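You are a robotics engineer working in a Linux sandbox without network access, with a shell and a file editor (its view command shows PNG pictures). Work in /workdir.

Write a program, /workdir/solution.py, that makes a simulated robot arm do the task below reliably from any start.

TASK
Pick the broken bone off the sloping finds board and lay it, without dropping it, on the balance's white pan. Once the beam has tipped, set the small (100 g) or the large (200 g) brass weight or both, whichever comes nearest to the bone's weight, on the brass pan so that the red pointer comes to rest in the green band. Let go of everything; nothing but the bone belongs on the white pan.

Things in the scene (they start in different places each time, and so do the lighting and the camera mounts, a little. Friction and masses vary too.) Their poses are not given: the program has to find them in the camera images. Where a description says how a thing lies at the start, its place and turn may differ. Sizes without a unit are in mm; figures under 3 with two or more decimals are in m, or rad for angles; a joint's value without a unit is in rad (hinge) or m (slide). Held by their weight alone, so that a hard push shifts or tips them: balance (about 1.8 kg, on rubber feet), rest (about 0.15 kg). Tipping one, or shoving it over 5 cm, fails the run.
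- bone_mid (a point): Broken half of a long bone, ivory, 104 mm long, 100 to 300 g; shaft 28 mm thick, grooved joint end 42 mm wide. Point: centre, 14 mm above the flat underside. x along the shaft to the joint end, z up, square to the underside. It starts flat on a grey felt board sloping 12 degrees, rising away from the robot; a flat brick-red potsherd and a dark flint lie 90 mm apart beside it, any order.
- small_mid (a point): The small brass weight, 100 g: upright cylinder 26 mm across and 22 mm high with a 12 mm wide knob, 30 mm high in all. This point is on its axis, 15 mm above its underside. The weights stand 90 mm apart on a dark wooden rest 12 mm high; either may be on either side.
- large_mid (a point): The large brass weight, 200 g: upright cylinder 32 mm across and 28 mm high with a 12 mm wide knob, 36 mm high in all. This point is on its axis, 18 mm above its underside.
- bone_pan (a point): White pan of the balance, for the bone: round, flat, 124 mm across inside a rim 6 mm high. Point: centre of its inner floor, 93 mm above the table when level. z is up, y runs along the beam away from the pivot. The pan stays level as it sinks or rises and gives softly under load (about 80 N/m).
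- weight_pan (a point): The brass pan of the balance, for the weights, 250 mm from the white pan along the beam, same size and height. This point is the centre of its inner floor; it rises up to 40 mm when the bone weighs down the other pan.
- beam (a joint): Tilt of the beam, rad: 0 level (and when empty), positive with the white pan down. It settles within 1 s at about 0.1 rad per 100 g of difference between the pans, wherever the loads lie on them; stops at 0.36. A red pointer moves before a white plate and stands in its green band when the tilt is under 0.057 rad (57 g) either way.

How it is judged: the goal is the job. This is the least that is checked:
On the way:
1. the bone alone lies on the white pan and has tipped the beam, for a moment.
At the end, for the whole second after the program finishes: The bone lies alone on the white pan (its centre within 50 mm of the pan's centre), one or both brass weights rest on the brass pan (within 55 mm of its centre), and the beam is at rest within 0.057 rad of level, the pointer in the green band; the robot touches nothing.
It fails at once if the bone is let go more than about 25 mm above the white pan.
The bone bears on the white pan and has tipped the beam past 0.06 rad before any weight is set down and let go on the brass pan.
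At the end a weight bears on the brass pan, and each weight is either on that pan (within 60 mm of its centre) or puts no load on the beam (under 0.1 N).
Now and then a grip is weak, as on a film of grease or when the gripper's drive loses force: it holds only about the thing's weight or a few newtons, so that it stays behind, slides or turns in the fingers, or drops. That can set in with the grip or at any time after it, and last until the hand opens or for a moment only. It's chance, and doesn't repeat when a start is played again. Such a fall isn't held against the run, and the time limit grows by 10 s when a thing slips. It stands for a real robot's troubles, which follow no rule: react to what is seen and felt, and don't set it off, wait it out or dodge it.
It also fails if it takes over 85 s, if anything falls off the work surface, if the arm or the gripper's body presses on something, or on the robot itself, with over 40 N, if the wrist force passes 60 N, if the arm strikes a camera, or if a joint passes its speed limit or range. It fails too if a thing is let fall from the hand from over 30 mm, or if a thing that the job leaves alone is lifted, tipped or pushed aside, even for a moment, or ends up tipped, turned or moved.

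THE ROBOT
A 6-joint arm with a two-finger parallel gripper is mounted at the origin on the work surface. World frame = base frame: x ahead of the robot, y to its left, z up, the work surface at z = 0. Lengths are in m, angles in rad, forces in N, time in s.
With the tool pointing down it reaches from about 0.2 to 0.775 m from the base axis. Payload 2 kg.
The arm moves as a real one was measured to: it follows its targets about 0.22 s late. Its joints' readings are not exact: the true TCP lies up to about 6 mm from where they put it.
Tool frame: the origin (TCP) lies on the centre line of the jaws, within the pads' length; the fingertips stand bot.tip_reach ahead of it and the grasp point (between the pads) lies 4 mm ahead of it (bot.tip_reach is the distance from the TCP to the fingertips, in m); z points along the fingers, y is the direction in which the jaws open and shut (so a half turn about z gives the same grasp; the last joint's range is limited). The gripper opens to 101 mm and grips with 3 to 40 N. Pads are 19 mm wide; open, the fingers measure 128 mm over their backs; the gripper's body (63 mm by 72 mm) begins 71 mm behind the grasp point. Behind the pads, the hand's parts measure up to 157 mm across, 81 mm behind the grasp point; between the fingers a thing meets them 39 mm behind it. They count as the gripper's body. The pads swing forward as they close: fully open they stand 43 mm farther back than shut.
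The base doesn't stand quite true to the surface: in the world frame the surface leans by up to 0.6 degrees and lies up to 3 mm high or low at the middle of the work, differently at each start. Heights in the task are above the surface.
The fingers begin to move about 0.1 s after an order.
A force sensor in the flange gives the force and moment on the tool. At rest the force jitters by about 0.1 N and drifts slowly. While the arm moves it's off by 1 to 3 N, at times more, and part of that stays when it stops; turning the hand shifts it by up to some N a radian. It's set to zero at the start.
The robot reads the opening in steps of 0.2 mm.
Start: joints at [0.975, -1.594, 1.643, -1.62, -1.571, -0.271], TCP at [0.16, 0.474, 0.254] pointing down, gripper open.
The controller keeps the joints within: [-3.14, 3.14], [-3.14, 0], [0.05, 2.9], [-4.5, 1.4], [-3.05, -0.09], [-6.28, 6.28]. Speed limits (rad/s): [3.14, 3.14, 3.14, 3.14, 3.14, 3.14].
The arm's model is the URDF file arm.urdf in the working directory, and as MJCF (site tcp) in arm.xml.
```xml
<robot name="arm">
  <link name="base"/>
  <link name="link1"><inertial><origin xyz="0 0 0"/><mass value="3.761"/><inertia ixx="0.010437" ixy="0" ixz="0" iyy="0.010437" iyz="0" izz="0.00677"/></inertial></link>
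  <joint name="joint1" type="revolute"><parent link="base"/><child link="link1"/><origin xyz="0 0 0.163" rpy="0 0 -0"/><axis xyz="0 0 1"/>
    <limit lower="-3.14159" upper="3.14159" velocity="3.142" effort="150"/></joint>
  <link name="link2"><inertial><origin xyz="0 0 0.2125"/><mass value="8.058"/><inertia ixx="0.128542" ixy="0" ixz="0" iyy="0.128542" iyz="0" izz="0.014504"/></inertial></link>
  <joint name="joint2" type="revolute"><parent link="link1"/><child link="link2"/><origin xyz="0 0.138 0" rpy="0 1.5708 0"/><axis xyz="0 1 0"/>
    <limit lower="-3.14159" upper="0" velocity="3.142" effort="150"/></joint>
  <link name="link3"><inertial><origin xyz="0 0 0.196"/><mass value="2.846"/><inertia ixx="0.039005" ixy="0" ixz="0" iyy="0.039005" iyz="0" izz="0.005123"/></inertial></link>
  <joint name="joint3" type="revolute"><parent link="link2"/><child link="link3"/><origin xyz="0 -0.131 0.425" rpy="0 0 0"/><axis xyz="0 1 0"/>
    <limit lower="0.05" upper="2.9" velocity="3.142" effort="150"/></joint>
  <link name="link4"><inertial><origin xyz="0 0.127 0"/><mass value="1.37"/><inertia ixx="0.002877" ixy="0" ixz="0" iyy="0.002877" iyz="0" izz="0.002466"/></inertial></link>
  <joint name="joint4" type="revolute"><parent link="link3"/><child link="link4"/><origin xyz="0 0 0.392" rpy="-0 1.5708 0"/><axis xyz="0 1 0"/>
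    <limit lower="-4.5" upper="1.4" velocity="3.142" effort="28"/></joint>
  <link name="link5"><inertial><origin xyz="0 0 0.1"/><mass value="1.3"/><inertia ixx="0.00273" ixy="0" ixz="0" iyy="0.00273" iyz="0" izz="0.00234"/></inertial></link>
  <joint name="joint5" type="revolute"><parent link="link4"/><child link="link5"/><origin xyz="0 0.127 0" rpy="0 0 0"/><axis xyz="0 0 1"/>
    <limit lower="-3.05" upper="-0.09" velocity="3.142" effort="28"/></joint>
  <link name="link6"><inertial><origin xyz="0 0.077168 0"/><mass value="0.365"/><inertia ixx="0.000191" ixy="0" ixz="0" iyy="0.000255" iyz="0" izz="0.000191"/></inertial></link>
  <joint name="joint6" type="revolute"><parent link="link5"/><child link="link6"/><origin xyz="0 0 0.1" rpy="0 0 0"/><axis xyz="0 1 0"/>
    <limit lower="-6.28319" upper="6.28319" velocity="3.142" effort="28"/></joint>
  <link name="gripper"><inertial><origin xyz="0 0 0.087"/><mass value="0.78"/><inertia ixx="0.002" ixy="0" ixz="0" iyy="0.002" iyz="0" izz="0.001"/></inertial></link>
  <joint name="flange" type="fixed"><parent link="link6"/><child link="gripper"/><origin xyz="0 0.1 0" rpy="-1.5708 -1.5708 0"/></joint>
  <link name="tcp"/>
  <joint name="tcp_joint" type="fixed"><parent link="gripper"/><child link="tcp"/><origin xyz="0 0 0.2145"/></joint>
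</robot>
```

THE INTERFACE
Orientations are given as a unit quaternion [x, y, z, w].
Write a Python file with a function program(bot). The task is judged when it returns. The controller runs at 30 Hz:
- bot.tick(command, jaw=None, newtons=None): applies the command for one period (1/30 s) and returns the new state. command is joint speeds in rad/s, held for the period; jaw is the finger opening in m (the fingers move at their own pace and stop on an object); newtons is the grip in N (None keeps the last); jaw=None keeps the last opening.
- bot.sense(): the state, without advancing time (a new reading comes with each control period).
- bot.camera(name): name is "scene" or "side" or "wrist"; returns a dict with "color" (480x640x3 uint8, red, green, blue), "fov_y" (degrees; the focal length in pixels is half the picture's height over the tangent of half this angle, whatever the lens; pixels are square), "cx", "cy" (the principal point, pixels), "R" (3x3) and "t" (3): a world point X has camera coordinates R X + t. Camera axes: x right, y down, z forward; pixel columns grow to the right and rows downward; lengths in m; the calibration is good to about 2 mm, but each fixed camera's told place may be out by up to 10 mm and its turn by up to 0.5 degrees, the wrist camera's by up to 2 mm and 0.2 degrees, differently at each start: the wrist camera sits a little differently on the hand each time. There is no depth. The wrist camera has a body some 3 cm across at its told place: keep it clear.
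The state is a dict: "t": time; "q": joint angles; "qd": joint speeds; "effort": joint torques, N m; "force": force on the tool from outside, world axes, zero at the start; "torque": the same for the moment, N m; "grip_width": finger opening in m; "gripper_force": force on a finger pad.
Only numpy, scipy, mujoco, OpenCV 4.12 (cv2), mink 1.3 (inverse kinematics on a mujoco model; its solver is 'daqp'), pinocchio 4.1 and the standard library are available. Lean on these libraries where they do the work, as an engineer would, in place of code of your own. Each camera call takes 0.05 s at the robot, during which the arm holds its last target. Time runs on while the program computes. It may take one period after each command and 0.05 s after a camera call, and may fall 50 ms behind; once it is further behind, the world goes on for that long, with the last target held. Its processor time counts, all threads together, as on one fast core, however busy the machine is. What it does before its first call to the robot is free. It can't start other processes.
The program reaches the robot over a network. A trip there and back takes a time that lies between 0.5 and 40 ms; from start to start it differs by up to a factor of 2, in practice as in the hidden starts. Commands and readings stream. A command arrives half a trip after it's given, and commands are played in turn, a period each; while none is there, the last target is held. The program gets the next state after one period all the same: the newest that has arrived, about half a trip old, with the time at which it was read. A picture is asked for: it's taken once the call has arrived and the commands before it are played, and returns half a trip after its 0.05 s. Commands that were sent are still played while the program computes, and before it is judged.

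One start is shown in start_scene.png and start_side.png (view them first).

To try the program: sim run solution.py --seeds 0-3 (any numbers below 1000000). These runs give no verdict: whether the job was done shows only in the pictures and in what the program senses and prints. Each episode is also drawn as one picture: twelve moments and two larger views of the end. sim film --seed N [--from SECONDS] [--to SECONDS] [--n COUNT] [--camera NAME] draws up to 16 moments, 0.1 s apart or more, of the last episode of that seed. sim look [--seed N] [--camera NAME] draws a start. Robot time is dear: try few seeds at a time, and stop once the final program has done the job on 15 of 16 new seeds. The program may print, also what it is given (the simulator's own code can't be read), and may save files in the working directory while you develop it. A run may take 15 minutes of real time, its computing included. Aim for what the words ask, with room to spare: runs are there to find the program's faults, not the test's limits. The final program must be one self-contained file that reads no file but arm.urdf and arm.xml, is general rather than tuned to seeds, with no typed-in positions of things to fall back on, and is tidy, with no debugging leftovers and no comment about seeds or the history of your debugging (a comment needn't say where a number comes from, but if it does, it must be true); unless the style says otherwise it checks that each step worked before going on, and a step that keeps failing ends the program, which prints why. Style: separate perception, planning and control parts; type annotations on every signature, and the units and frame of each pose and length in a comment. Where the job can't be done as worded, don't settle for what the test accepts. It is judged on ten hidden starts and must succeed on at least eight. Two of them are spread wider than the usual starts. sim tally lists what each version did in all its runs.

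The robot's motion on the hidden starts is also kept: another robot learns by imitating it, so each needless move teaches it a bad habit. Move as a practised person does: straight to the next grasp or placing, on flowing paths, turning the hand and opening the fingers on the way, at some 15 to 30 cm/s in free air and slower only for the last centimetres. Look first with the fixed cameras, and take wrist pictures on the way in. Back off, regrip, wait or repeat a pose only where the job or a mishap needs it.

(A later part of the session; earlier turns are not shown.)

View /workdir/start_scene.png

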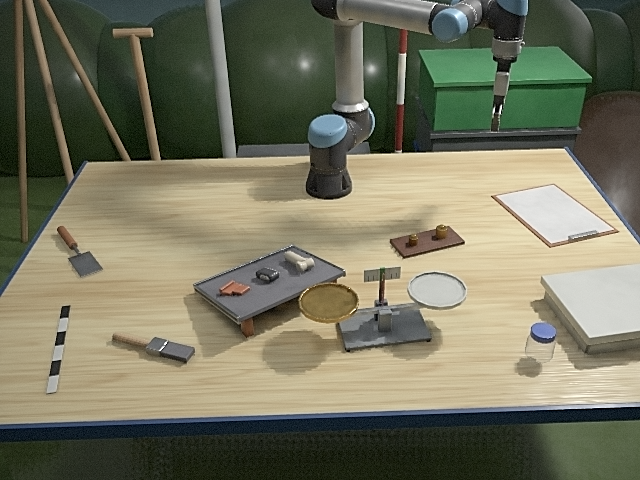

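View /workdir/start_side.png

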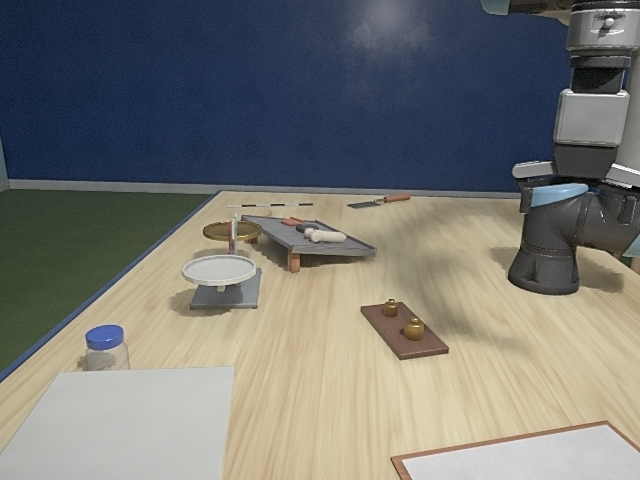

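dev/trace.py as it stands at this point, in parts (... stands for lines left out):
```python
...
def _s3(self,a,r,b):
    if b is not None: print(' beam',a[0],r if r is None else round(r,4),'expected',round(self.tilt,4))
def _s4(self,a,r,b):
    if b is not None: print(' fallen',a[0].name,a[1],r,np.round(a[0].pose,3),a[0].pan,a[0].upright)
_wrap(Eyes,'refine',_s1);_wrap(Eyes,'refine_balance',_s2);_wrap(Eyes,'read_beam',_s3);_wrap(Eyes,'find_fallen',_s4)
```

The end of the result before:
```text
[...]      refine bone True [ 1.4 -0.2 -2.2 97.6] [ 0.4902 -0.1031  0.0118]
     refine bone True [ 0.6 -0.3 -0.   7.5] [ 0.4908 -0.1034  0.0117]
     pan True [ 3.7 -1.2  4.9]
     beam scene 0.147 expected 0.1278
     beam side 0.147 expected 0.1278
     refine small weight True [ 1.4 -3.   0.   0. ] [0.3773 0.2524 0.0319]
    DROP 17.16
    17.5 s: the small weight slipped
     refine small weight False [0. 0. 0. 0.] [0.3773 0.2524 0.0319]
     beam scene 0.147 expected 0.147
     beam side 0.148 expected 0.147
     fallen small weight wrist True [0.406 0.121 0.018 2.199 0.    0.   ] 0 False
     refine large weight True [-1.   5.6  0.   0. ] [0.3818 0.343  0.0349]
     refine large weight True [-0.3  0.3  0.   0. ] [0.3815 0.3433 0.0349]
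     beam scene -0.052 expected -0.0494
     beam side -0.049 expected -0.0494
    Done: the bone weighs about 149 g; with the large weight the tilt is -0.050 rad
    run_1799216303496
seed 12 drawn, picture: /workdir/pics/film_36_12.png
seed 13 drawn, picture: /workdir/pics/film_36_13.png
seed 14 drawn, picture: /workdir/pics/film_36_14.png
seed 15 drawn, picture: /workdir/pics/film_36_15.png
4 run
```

```bash
cd /workdir; python dev/show.py run_1799216293664 >/dev/null; cp pics/z.png pics/z2.png; python dev/show.py run_1799216304572 >/dev/null
```

View /workdir/pics/z2.png

View /workdir/pics/z.png

View /workdir/pics/film_36_12.png

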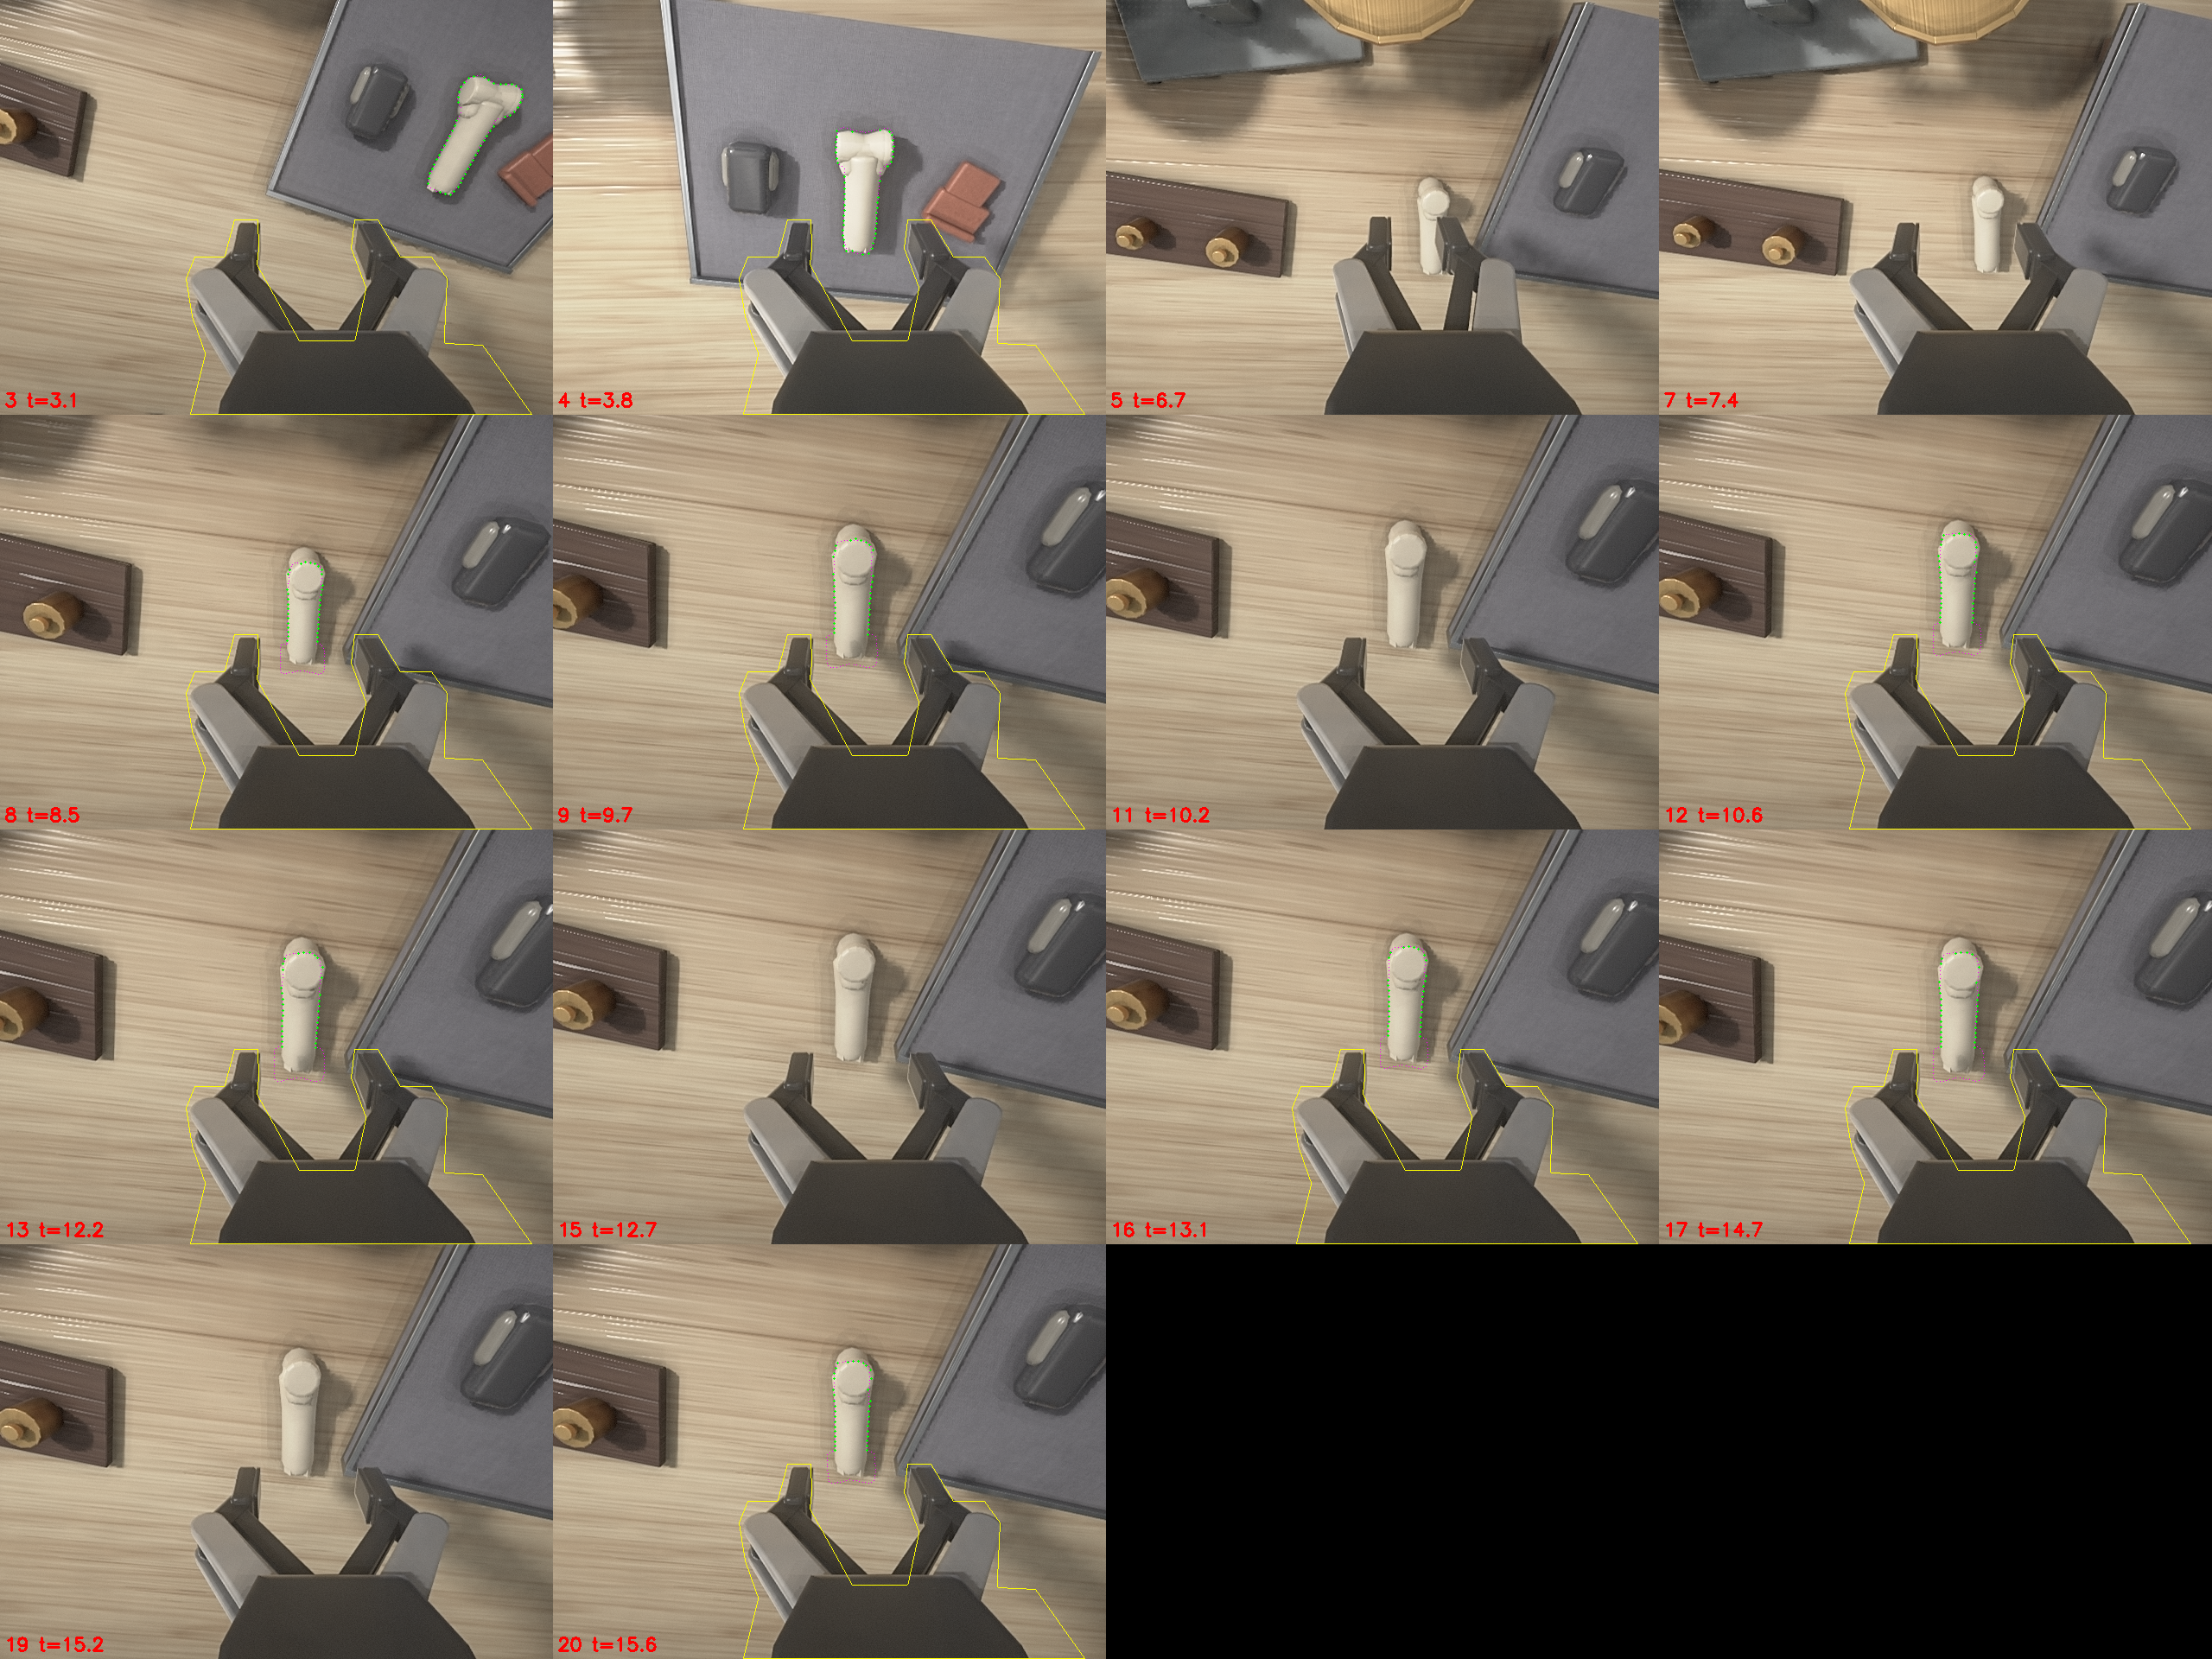

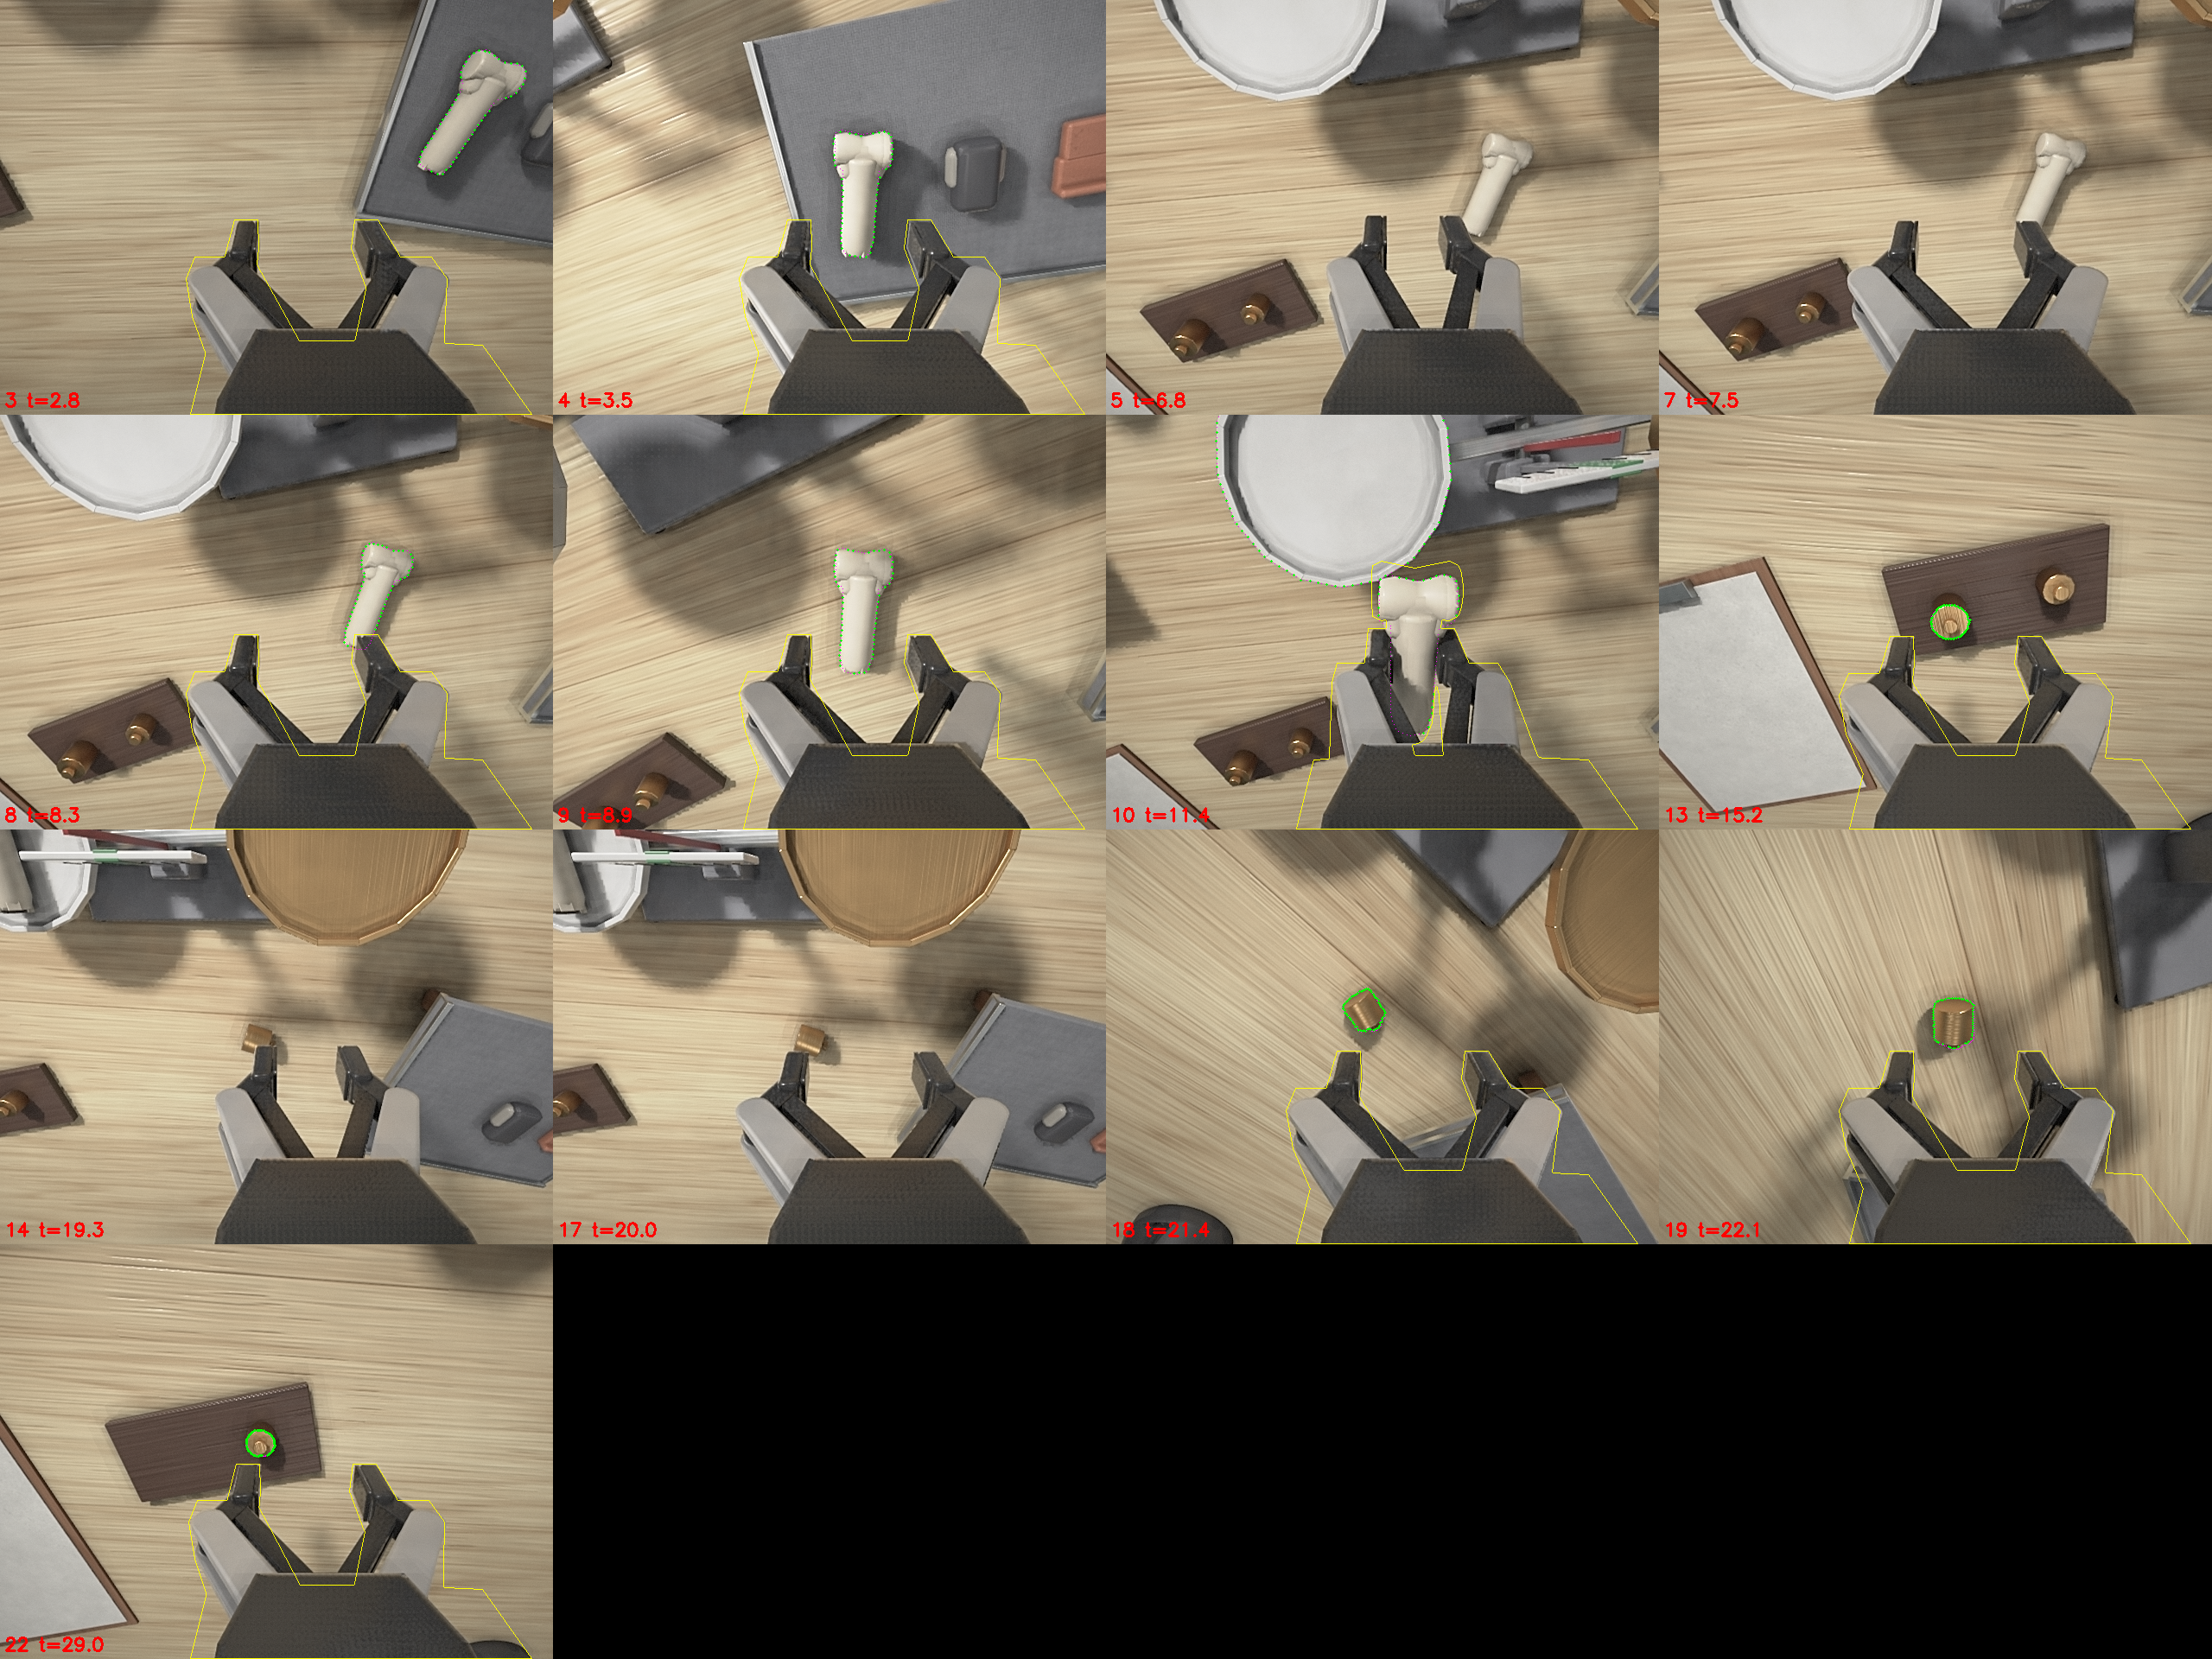

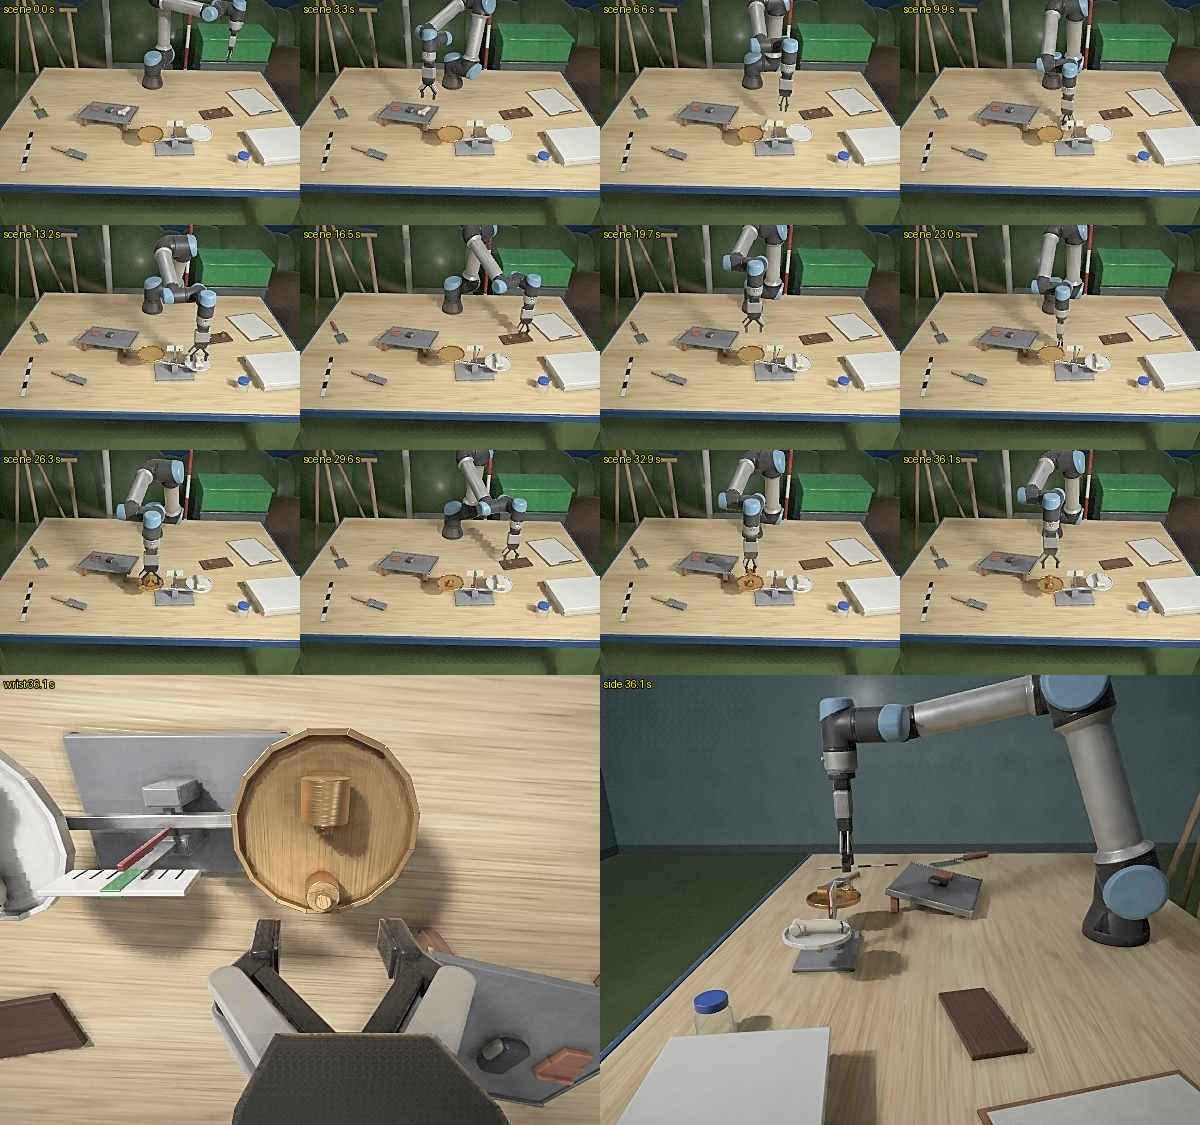

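```bash
cd /workdir; python - <<'E'
import re
s=open('solution.py').read()
def rep(a,b):
    global s
    assert s.count(a)==1,(s.count(a),a); s=s.replace(a,b)
def between(a,b,new):
    global s
    i=s.index(a); j=s.index(b,i) if b else len(s); s=s[:i]+new+s[j:]
between("@dataclass(eq=False)\nclass Thing","@dataclass\nclass Surface",'''@dataclass(frozen=True, eq=False)
class Stance:
    """One way in which a thing can rest, in a frame with z up and y along the jaws that grip it."""
    solid: Solid  # m
    seat: float  # m, from the origin down to what it rests on
    grip_x: float = 0.0  # m, where it balances
    upright: bool = False  # it stands on a round base, so its yaw is free


@dataclass(eq=False)
class Thing:
    """Something to pick up."""
    name: str
    material: Material
    stances: list[Stance]  # the first is the one it starts in
    width: float  # m, between the jaws
    mass: float  # kg
    face: Solid | None = None  # m, own frame: a weight's top, which is easier to see than its side
    fallen: bool = False
    bumps: int = 0  # times the hand has run into something on the way to it
    pan: int = 0  # the pan it is on, if any
    pose: Array = field(default_factory=lambda: np.zeros(6))
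    stance: Stance = field(init=False)

    def __post_init__(self) -> None:
        self.stance = self.stances[0]

    def solid(self, scale: float = 1.0, pose: Array | None = None) -> Solid:
        """Its shape (m, world), enlarged by a scale, at its own pose or at the given one."""
        return placed([scale * part for part in self.stance.solid], self.pose if pose is None else pose)


def make_bone() -> Thing:
    """The bone, flat or on the side of its joint end, with the middle of its possible masses."""
    on_side = placed([part[:, [0, 2, 1]] for part in BONE_SOLID], np.array([0, 0, 0, 0, 0, -0.08]))
    stances = [Stance(BONE_SOLID, 0.014, 0.0035), Stance(on_side, 0.017, 0.0035)]
    return Thing("bone", ivory, stances, 0.028, float(np.mean(BONE_MASSES)))


def make_weight(name: str, mass: float, width: float, height: float) -> Thing:
    """A weight, upright or lying, from its mass (kg) and its body's width and height (m)."""
    half, radius = (height + KNOB_HEIGHT) / 2, width / 2
    upright, lying = ([lathe(axis, [(-half, radius), (height - half, radius)]),
                       lathe(axis, [(height - half, KNOB_RADIUS), (half, KNOB_RADIUS)], 12)] for axis in (2, 0))
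    stances = [Stance(upright, half, upright=True), Stance(lying, radius, -KNOB_HEIGHT / 2)]
    return Thing(name, brass, stances, width, mass, [lathe(2, [(height - half, radius - 0.0005)])])


''')
s=s.replace("Sequence[Weight]","Sequence[Thing]").replace("list[Weight]","list[Thing]")
s=re.sub(r"\b(thing|weight|bone|large|other)\.(seat|upright|grip_x)\b",r"\1.stance.\2",s)
s=re.sub(r"\b(thing|weight|bone|large|other)\.solid\b(?!\()",r"\1.stance.solid",s)
rep("placed([1.2 * part for part in thing.stance.solid], thing.pose)","thing.solid(1.2)")
rep("placed([1.3 * part for part in other.stance.solid], other.pose)","other.solid(1.3)")
rep("placed([1.15 * part for part in bone.stance.solid], pose_of(matrix(hand) @ np.linalg.inv(self.grip)))","bone.solid(1.15, pose_of(matrix(hand) @ np.linalg.inv(self.grip)))")
rep("placed(thing.stance.solid, pose_of(matrix(hand) @ in_hand(p)))","thing.solid(pose=pose_of(matrix(hand) @ in_hand(p)))")
between("def find_lying","def read_tilt",'''def find_lying(view: View, stance: Stance, material: Material, table: Surface, surfaces: Sequence[Surface],
               step: float) -> tuple[float, Array, int]:
    """Match, pose and pan of a thing in a stance, sought in steps of step (m). A raised surface
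    hides the table behind it, so a fair match on one goes before the match on the table."""
    options = []
    for surface in (table, *surfaces):
        slope, centre = rotation(surface.pose).T, moved(surface.pose, [0, 0, stance.seat])
        shifts = disc(float(np.hypot(*surface.half)), step) @ slope
        _, rough = search(view, stance.solid, material, turned(centre, [0.0] if stance.upright else ALL_ROUND),
                          shifts[surface.holds(centre[:3] + shifts)], 0.007)
        turns = [0.0] if stance.upright else [end + turn for end in (0.0, np.pi) for turn in np.linspace(-0.3, 0.3, 7)]
        score, pose = search(view, stance.solid, material, turned(rough, turns), disc(0.012, 0.002) @ slope, 0.004)
        if surface is table or surface.holds(pose[None, :3])[0] and score > max(FOUND, 0.7 * options[0][0]):
            options.append((score, pose, surface.pan))
    return max(options[1:] or options, key=lambda option: option[0])


''')
between("    def refine(self","    def refine_balance",'''    def refine(self, view: View, thing: Thing, earlier: list[Edges], least: float = FOUND) -> bool:
        """Corrects a thing's pose from a wrist picture, if at least that share of its silhouette
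        agrees, and adds its edges to those from earlier pictures. What the fixed cameras had wrong
        about the bone or a weight is also taken out of the place of the board or the rest."""
        solid, material = (thing.face, lit_brass) if thing.face and not thing.fallen else (thing.stance.solid, thing.material)
        start, upright = thing.pose, thing.stance.upright
        if not earlier:
            turns = [0.0] if upright else [end + turn for end in (0.0, np.pi) for turn in (-0.2, 0.0, 0.2)]
            score, start = search(view, solid, material, turned(start, turns), disc(0.052, 0.004) @ rotation(start).T, 0.004)
            if score < FOUND:
                return False
        depth = 0.0 if thing is not self.bone else 0.0007 if thing.fallen else 0.004
        found = fit([(view, posed(solid), material)], start, (0.02, 0.02, depth, 0.0 if upright else 0.2, 0, 0), earlier)
        if found.agreement < least:
            return False
        change = pose_at(found.parameters - thing.pose)
        if self.untouched and thing is self.bone:
            self.board, self.finds = self.board + change, [find + change for find in self.finds]
        elif not self.weights_seen and thing is not self.bone:
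            self.weights_seen = True
            self.shift_rest(change)
        thing.pose = found.parameters
        earlier += found.edges
        return True

''')
rep('''        self.balance_seen = self.weights_seen = False  # by the wrist camera
''','''        self.finds = other_finds(self.board, self.bone.pose)  # poses of the potsherd and the flint
        self.balance_seen = self.weights_seen = False  # by the wrist camera
        self.untouched = True  # the bone still lies where it started
''')
rep('''def find_in_hand(''','''def other_finds(board: Array, bone: Array) -> list[Array]:
    """Poses of the potsherd and the flint, from the bone's place in their row on the board."""
    slot = int(np.clip(round(local(board, bone[:3])[1] / FIND_SPACING), -1, 1))
    across = rotation(board)[:, 1] * FIND_SPACING
    return [bone + pose_at((other - slot) * across) for other in (-1, 0, 1) if other != slot]


def find_in_hand(''')
rep("REST_HEIGHT = 0.012\n","FIND_SPACING, FIND_RADIUS, FIND_HALF_HEIGHT = 0.090, 0.030, 0.012  # the potsherd and the flint\n\nREST_HEIGHT = 0.012\n")
s=s.replace("(-0.010, 0.005))]\n\nFIND","(-0.010, 0.005))]\nFIND")
between("        if camera == \"wrist\":\n            view, radius","# ====",'''        if camera == "wrist":
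            view, half, step = self.wrist(opening)[0], 0.22, 0.006
        else:
            view, half, step = self.fixed(camera), 0.45, 0.008
            view.hide(placed(hand_solid(self.bot.tip_reach, opening), hand))
        for other in self.things:
            if other is not thing:
                view.hide(other.solid(1.3))
        if thing.material is brass:
            view.hide(placed([1.08 * part for part in PAN_SOLID], pan_pose(self.balance, BRASS, self.tilt)))
        height = self.balance[2] - PAN_HEIGHT if self.balance_seen else self.board[2] - BOARD_HEIGHT
        table, options = Surface(pose_at([*hand[:2], height]), (half, half)), []
        for stance in thing.stances:
            score, pose, pan = find_lying(view, stance, thing.material, table, self.surfaces(), step)
            if score >= FOUND:
                spread = (0.005, 0.005, 0, 0.0 if stance.upright else 0.2, 0, 0)
                found = fit([(view, posed(stance.solid), thing.material)], pose, spread, reaches=(4, 3, 2))
                options.append((score + found.agreement, found.parameters, pan, stance))
        if options:
            _, thing.pose, thing.pan, thing.stance = max(options, key=lambda option: option[0])
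            thing.fallen, self.untouched = True, False
        return bool(options)


''')
rep("A flat place other than the table on which","A flat place on which")
between("def grasp_pose","def release_pose",'''@dataclass
class Grasp:
    """Where the hand goes to grip a thing, and how wide it is open on the way in."""
    pose: Array
    opening: float  # m


def grasp_pose(thing: Thing, tip_reach: float, yaw: float, lean: float, slide: float) -> Array:
    """Hand pose that grips a thing a slide (m) along from where it balances, with a yaw as near to
    yaw (rad) as it allows and leaning back from square to its underside by lean (rad)."""
    pose = moved(thing.pose, [thing.stance.grip_x + slide, 0.0, 0.0])
    pose[3] = yaw if thing.stance.upright else yaw + wrapped(2 * (pose[3] - yaw)) / 2
    depth = (thing.stance.seat - TIP_CLEARANCE - PAD_HALF_WIDTH * np.sin(lean)) / np.cos(lean)
    return moved(pose_of(pitched(matrix(pose), -lean)), [0.0, 0.0, fingertip(tip_reach, thing.width) - depth])


def room(grasp: Grasp, thing: Thing, eyes: Eyes) -> float:
    """Least distance (m) from the hand, on its way in to a grasp, to anything but the thing and
    what that lies on."""
    balls = np.array([[0, side * (grasp.opening / 2 + out), z, r] for side in (1, -1)
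                      for out, z, r in ((0.006, -0.004, 0.009), (0.007, 0.015, 0.011), (0.012, 0.04, 0.018))]
                     + [[0, 0, z, 0.045] for z in (0.10, 0.15, 0.20)]
                     + [[*np.linalg.inv(eyes.mount)[:3, 3], 0.018]])  # m, hand frame: centres and radii
    steps = np.linspace(0.0, HOVER, 6)
    points = placed([(balls[:, :3] + np.outer(steps, [0, 0, 1])[:, None]).reshape(-1, 3)], grasp.pose)[0]

    def from_box(centre: Array, half: Sequence[float]) -> Array:
        return np.linalg.norm(np.maximum(np.abs(local(centre, points)) - half, 0.0), axis=1)

    def from_drum(centre: Array, radius: float, half_height: float) -> Array:
        x, y, z = (points - centre[:3]).T
        return np.hypot(np.maximum(np.hypot(x, y) - radius, 0.0), np.maximum(np.abs(z) - half_height, 0.0))

    gaps = [from_box(eyes.balance, POINTER_HALF)]
    gaps += [from_box(moved(surface.pose, [0, 0, -0.03]), (*surface.half, 0.033)) for surface in eyes.surfaces()
             if not surface.pan and not surface.holds(thing.pose[None, :3])[0]]
    gaps += [from_drum(pan_pose(eyes.balance, side, eyes.tilt), PAN_RADIUS, PAN_RIM)
             for side in (WHITE, BRASS) if side != thing.pan]
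    gaps += [from_drum(other.pose, other.width / 2, other.stance.seat) for other in eyes.things if other is not thing]
    gaps += [from_drum(find, FIND_RADIUS, FIND_HALF_HEIGHT) for find in eyes.finds]
    return float((np.min(gaps, axis=0) - np.tile(balls[:, 3], len(steps))).min())


def choose_grasp(thing: Thing, eyes: Eyes, tip_reach: float) -> Grasp:
    """The plainest grasp that leaves the hand enough room, or else the one that leaves most.
    More room is asked for after each bump."""
    usual = eyes.balance[3] if thing.stance.upright else np.arctan2(thing.pose[1], thing.pose[0])
    turns = (0.0, 0.5, -0.5, 1.0, -1.0, 1.5, -1.5) if thing.stance.upright else (0.0, 1.0, -1.0)
    fits = [(JAW_MARGIN, 0.0), (JAW_MARGIN / 2, 0.0)]
    if thing is eyes.bone:
        fits += [(JAW_MARGIN / 2, slide) for slide in (0.008, -0.012, -0.024)]
    options = []
    for lean, (margin, slide), turn in product((0.0, 0.35, 0.6), fits, turns):
        grasp = Grasp(grasp_pose(thing, tip_reach, usual + turn, lean, slide), thing.width + margin)
        options.append((room(grasp, thing, eyes), grasp))
        if options[-1][0] > 0.003 + 0.008 * thing.bumps:
            return grasp
    most, grasp = max(options, key=lambda option: option[0])
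    if most < -0.004:
        raise Failure(f"there is no room for the hand at the {thing.name}")
    return grasp


''')
rep("from typing import Any","from itertools import product\nfrom typing import Any")
rep('''def reach_route(start: Array, grasp: Array, balance: Array) -> Route:
    """Way of the empty hand from a pose in free air to a grasp."""''','''def reach_route(start: Array, grasp: Array, balance: Array, careful: bool) -> Route:
    """Way of the empty hand from a pose in free air to a grasp pose; the last two legs go down."""''')
rep("(moved(grasp, [0, 0, 0.012]), NEAR), (grasp, GENTLE)]","(moved(grasp, [0, 0, 0.045 if careful else 0.012]), NEAR), (grasp, GENTLE)]")
between("    def grasp_for","    def over(",'''    def grasp_for(self, thing: Thing) -> Array:
        """Hand pose for gripping a thing where it is now believed to be; the jaws are set to suit."""
        grasp = choose_grasp(thing, self.eyes, self.tip_reach)
        self.arm.jaw = grasp.opening
        return grasp.pose

    def in_sight(self, pose: Array, ahead: float, aside: float) -> bool:
        """Whether a pose is within ahead and aside (m, hand frame) of the TCP and not behind the fingers."""
        x, y, _ = local(self.arm.pose, pose[:3])
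        return bool(-0.015 < x < ahead and abs(y) < aside)

    def approach(self, thing: Thing) -> None:
        """Heads for a thing and corrects the way from wrist pictures. The hand stops above it only
        if the thing is not seen, or is too far off for a correction on the way down."""
        arm, eyes, edges = self.arm, self.eyes, []
        grasp = self.grasp_for(thing)
        arm.go(reach_route(arm.lead, grasp, eyes.balance, thing.fallen))
        if thing.material is brass and thing.pan == BRASS:  # brass on brass: it stands where it was put
            if thing.fallen:
                raise Failure(f"the {thing.name} cannot be made out on the brass pan")
            return
        arm.travel(lambda: self.in_sight(thing.pose, 0.10, 0.15) or arm.remaining() < 0.075)
        for _ in range(3):
            seen = eyes.refine(eyes.wrist(arm.opening)[0], thing, edges)
            change = self.grasp_for(thing) - grasp
            grasp = grasp + change
            descending = 0 < len(arm.route) <= 2
            if not seen or descending and np.linalg.norm(change * [1, 1, 1, 0.05, 0.05, 0.05]) > 0.02:
                arm.brake()
                arm.go([(moved(grasp, [0, 0, np.clip(local(grasp, arm.lead[:3])[2], 0.06, HOVER)]), NEAR)])
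                arm.travel()
                edges.clear()
                continue
            if descending:
                arm.shift(change)
            else:
                arm.go(reach_route(arm.lead, grasp, eyes.balance, thing.fallen))
            if arm.remaining() < 0.11:
                return
            arm.travel(lambda: arm.remaining() < 0.075)
        raise Mishap(f"the {thing.name} is not where it was")

    def pick(self, thing: Thing) -> None:
        """Grips a thing, and checks the jaws' opening and force."""
        arm, eyes = self.arm, self.eyes
        try:
            self.approach(thing)
            arm.land(None, 0.012)
        except Bump:
            thing.bumps += 1
            raise
        self.unloaded, opening = arm.load(), arm.opening
        firm, width = arm.close(), arm.opening + PAD_GIVE
        if not firm or abs(width - thing.width) > (0.010 if thing.fallen else 0.003):
            for other in eyes.weights:  # the two weights may have been taken for each other
                if thing in eyes.weights and abs(width - other.width) < 0.002 and not (other.pan or thing.fallen):
                    thing.pose[:2], other.pose[:2] = other.pose[:2].copy(), thing.pose[:2].copy()
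            problem = f"the jaws closed to {1000 * width:.0f} mm with {arm.squeeze:.0f} N at the {thing.name}"
            arm.open(opening)
            raise Mishap(problem)
        if thing.stance.upright:
            thing.pose[3] = arm.lead[3]
        self.grip = np.linalg.inv(matrix(thing.pose)) @ matrix(arm.lead)
        self.source, self.source_pan = moved(thing.pose, [0.0, 0.0, -thing.stance.seat]), thing.pan
        self.source[3] = arm.lead[3]
        self.homes.setdefault(thing, self.source)
        thing.pan, eyes.untouched = 0, False
        eyes.set_tilt(expected_tilt(eyes.things))

''')
rep('''    def open(self, width: float) -> None:
        """Lets go of a thing of a width (m)."""
        self.jaw, free = width + JAW_MARGIN, min(self.opening, width) + 0.008
''','''    def open(self, opening: float) -> None:
        """Opens the jaws towards an opening (m) and waits until they have let go."""
        self.jaw, free = opening, min(self.opening + 0.010, opening - 0.002)
''')
rep("self.arm.open(thing.width)","self.arm.open(thing.width + JAW_MARGIN)")
rep('''        """Hand pose above the pose spot at which a held thing clears the rims of both pans."""
        rims = self.eyes.balance[2] + BEAM_ARM * abs(np.sin(self.eyes.tilt)) + PAN_RIM
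        return release_pose(thing, self.grip, raised(spot, rims + CLEARANCE))[0]''','''        """Hand pose above the pose spot at which a held thing clears the rims of both pans, and a
        weight that it has to pass over."""
        eyes = self.eyes
        height = eyes.balance[2] + BEAM_ARM * abs(np.sin(eyes.tilt)) + PAN_RIM + CLEARANCE
        if any(weight.pan == BRASS and local(spot, weight.pose[:3])[0] < 0 for weight in eyes.weights):
            height += 0.015
        return release_pose(thing, self.grip, raised(spot, height))[0]''')
rep("self.read_beam()\n        if isinstance(thing, Weight) and abs(","self.read_beam()\n        if thing is not eyes.bone and abs(")
rep('''            self.seek(thing, lost_at)
        self.weigh_bone()
''','''            self.seek(thing, lost_at)
        if thing is eyes.bone:
            self.weigh_bone()
''')
rep('''        if isinstance(thing, Weight) and thing.stance.upright and self.arm.opening < 3 * KNOB_RADIUS:
            self.grip = matrix(pose_at((0.0, 0.0, thing.height - TIP_CLEARANCE + 0.004))) @ self.grip
''','''        if thing.stance.upright and self.arm.opening < 3 * KNOB_RADIUS:  # it hangs by its knob
            self.grip = matrix(pose_at((0.0, 0.0, 2 * thing.stance.seat - KNOB_HEIGHT - TIP_CLEARANCE))) @ self.grip
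''')
rep('''        rise = max(0.0, thing.pose[2] + HOVER - arm.lead[2], 0.04 * bool(arm.lead[2] < lost_at[2] - 0.002))
        arm.go([(moved(arm.lead, [0.0, 0.0, rise]), NEAR)])
''','''        ground = max([thing.pose[2]] + [surface.pose[2] for surface in eyes.surfaces() if surface.holds(arm.lead[None, :3])[0]])
        arm.go([(moved(arm.lead, [0.0, 0.0, max(0.0, ground + HOVER - arm.lead[2])]), NEAR)])
''')
rep('''                *(Surface(pan_pose(self.balance, side, self.tilt), (PAN_RADIUS, PAN_RADIUS), side)
                  for side in (WHITE, BRASS) if side * self.tilt > 0.05 or side == WHITE)]''','''                *(Surface(pan_pose(self.balance, side, self.tilt), (PAN_RADIUS, PAN_RADIUS), side) for side in (WHITE, BRASS))]''')
open('solution.py','w').write(s)
s=open('dev/trace.py').read().replace("a[0].upright","a[0].stances.index(a[0].stance)")
open('dev/trace.py','w').write(s)
f=open('dev/fault.py').read().replace("a[0].upright","a[0].stances.index(a[0].stance)")
open('dev/fault.py','w').write(f)
E
cat > dev/t10.py <<'E'
import sys; sys.path.insert(0,'/workdir')
from u import *
import solution as S, time
class B:
    tip_reach=.019
    def __init__(s,o): s.o=o; s.i=0
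    def camera(s,n): s.i+=1; return s.o['pics'][s.i-1]
def hp(c):
    p,R=fk(c['s']['q']); return S.pose_of(S.transform(R,p)@S.TOOL_TO_HAND)
for n in ('run_1799216293664','run_1799216304572','run_1799216304450','run_1799216303496'):
    o=load(n)[0]; b=B(o); e=S.Eyes(b,hp(o['pics'][2])); ed=[]
    for i in (3,4): e.refine(e.wrist(.058)[0],e.bone,ed)
    g=S.choose_grasp(e.bone,e,.019); print('room',S.room(g,e.bone,e),g.opening)
    for i,cam in ((7,'wrist'),(6,'scene')):
        b.i=i; t=time.process_time(); r=e.find_fallen(e.bone,cam,hp(o['pics'][i]),.058); print(cam,r,e.bone.pose,e.bone.stances.index(e.bone.stance),round(time.process_time()-t,2))
        t=time.process_time(); g=S.choose_grasp(e.bone,e,.019); print('   ',g,round(S.room(g,e.bone,e),4),round(time.process_time()-t,3))
E
python dev/t10.py
```

```text
room 0.014801610700658652 0.057999999999999996
wrist True [ 0.4762 -0.0266  0.0194  0.1278  0.      0.    ] 1 0.74
    Grasp(pose=array([ 0.4797, -0.0262,  0.0233,  0.1278, -0.    ,  0.    ]), opening=0.057999999999999996) 0.0076 0.001
scene True [0.5012 0.1874 0.026  1.7966 0.     0.    ] 0 1.08
    Grasp(pose=array([ 0.5057,  0.1674,  0.0329,  1.7966, -0.    ,  0.    ]), opening=0.043) 0.0049 0.006
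room 0.01509978673487692 0.057999999999999996
wrist True [ 0.5035  0.0897  0.0168 -0.3672  0.      0.    ] 0 0.79
    Grasp(pose=array([ 0.5068,  0.0884,  0.0237, -0.3672, -0.    ,  0.    ]), opening=0.057999999999999996) 0.0354 0.001
scene True [ 0.3575 -0.314   0.0528  1.3644 -0.0367 -0.2062] 0 0.94
    Grasp(pose=array([ 0.3592, -0.296 ,  0.0622, -1.8421, -0.6226, -0.0573]), opening=0.043) 0.0036 0.015
room 0.015519055168606882 0.057999999999999996
wrist True [ 0.5709 -0.0154  0.0168  5.5642  0.      0.    ] 1 0.73
    Grasp(pose=array([ 0.5735, -0.0177,  0.0207, -0.719 , -0.    ,  0.    ]), opening=0.057999999999999996) 0.0084 0.001
scene True [ 0.7359  0.5349  0.0168 -2.9277  0.      0.    ] 1 0.92
    Grasp(pose=array([ 0.7325,  0.5341,  0.0207,  0.2139, -0.    ,  0.    ]), opening=0.057999999999999996) 0.1762 0.001
room 0.014802111496234449 0.057999999999999996
wrist True [ 0.493  -0.1027  0.0167  0.1056  0.      0.    ] 1 0.79
    Grasp(pose=array([ 0.4846, -0.1036,  0.0206,  0.1056, -0.    ,  0.    ]), opening=0.043) 0.0048 0.004
scene True [0.3459 0.0629 0.0137 1.6424 0.     0.    ] 0 0.92
    Grasp(pose=array([ 0.3457,  0.0664,  0.0206,  1.6424, -0.    ,  0.    ]), opening=0.057999999999999996) 0.0999 0.001
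```

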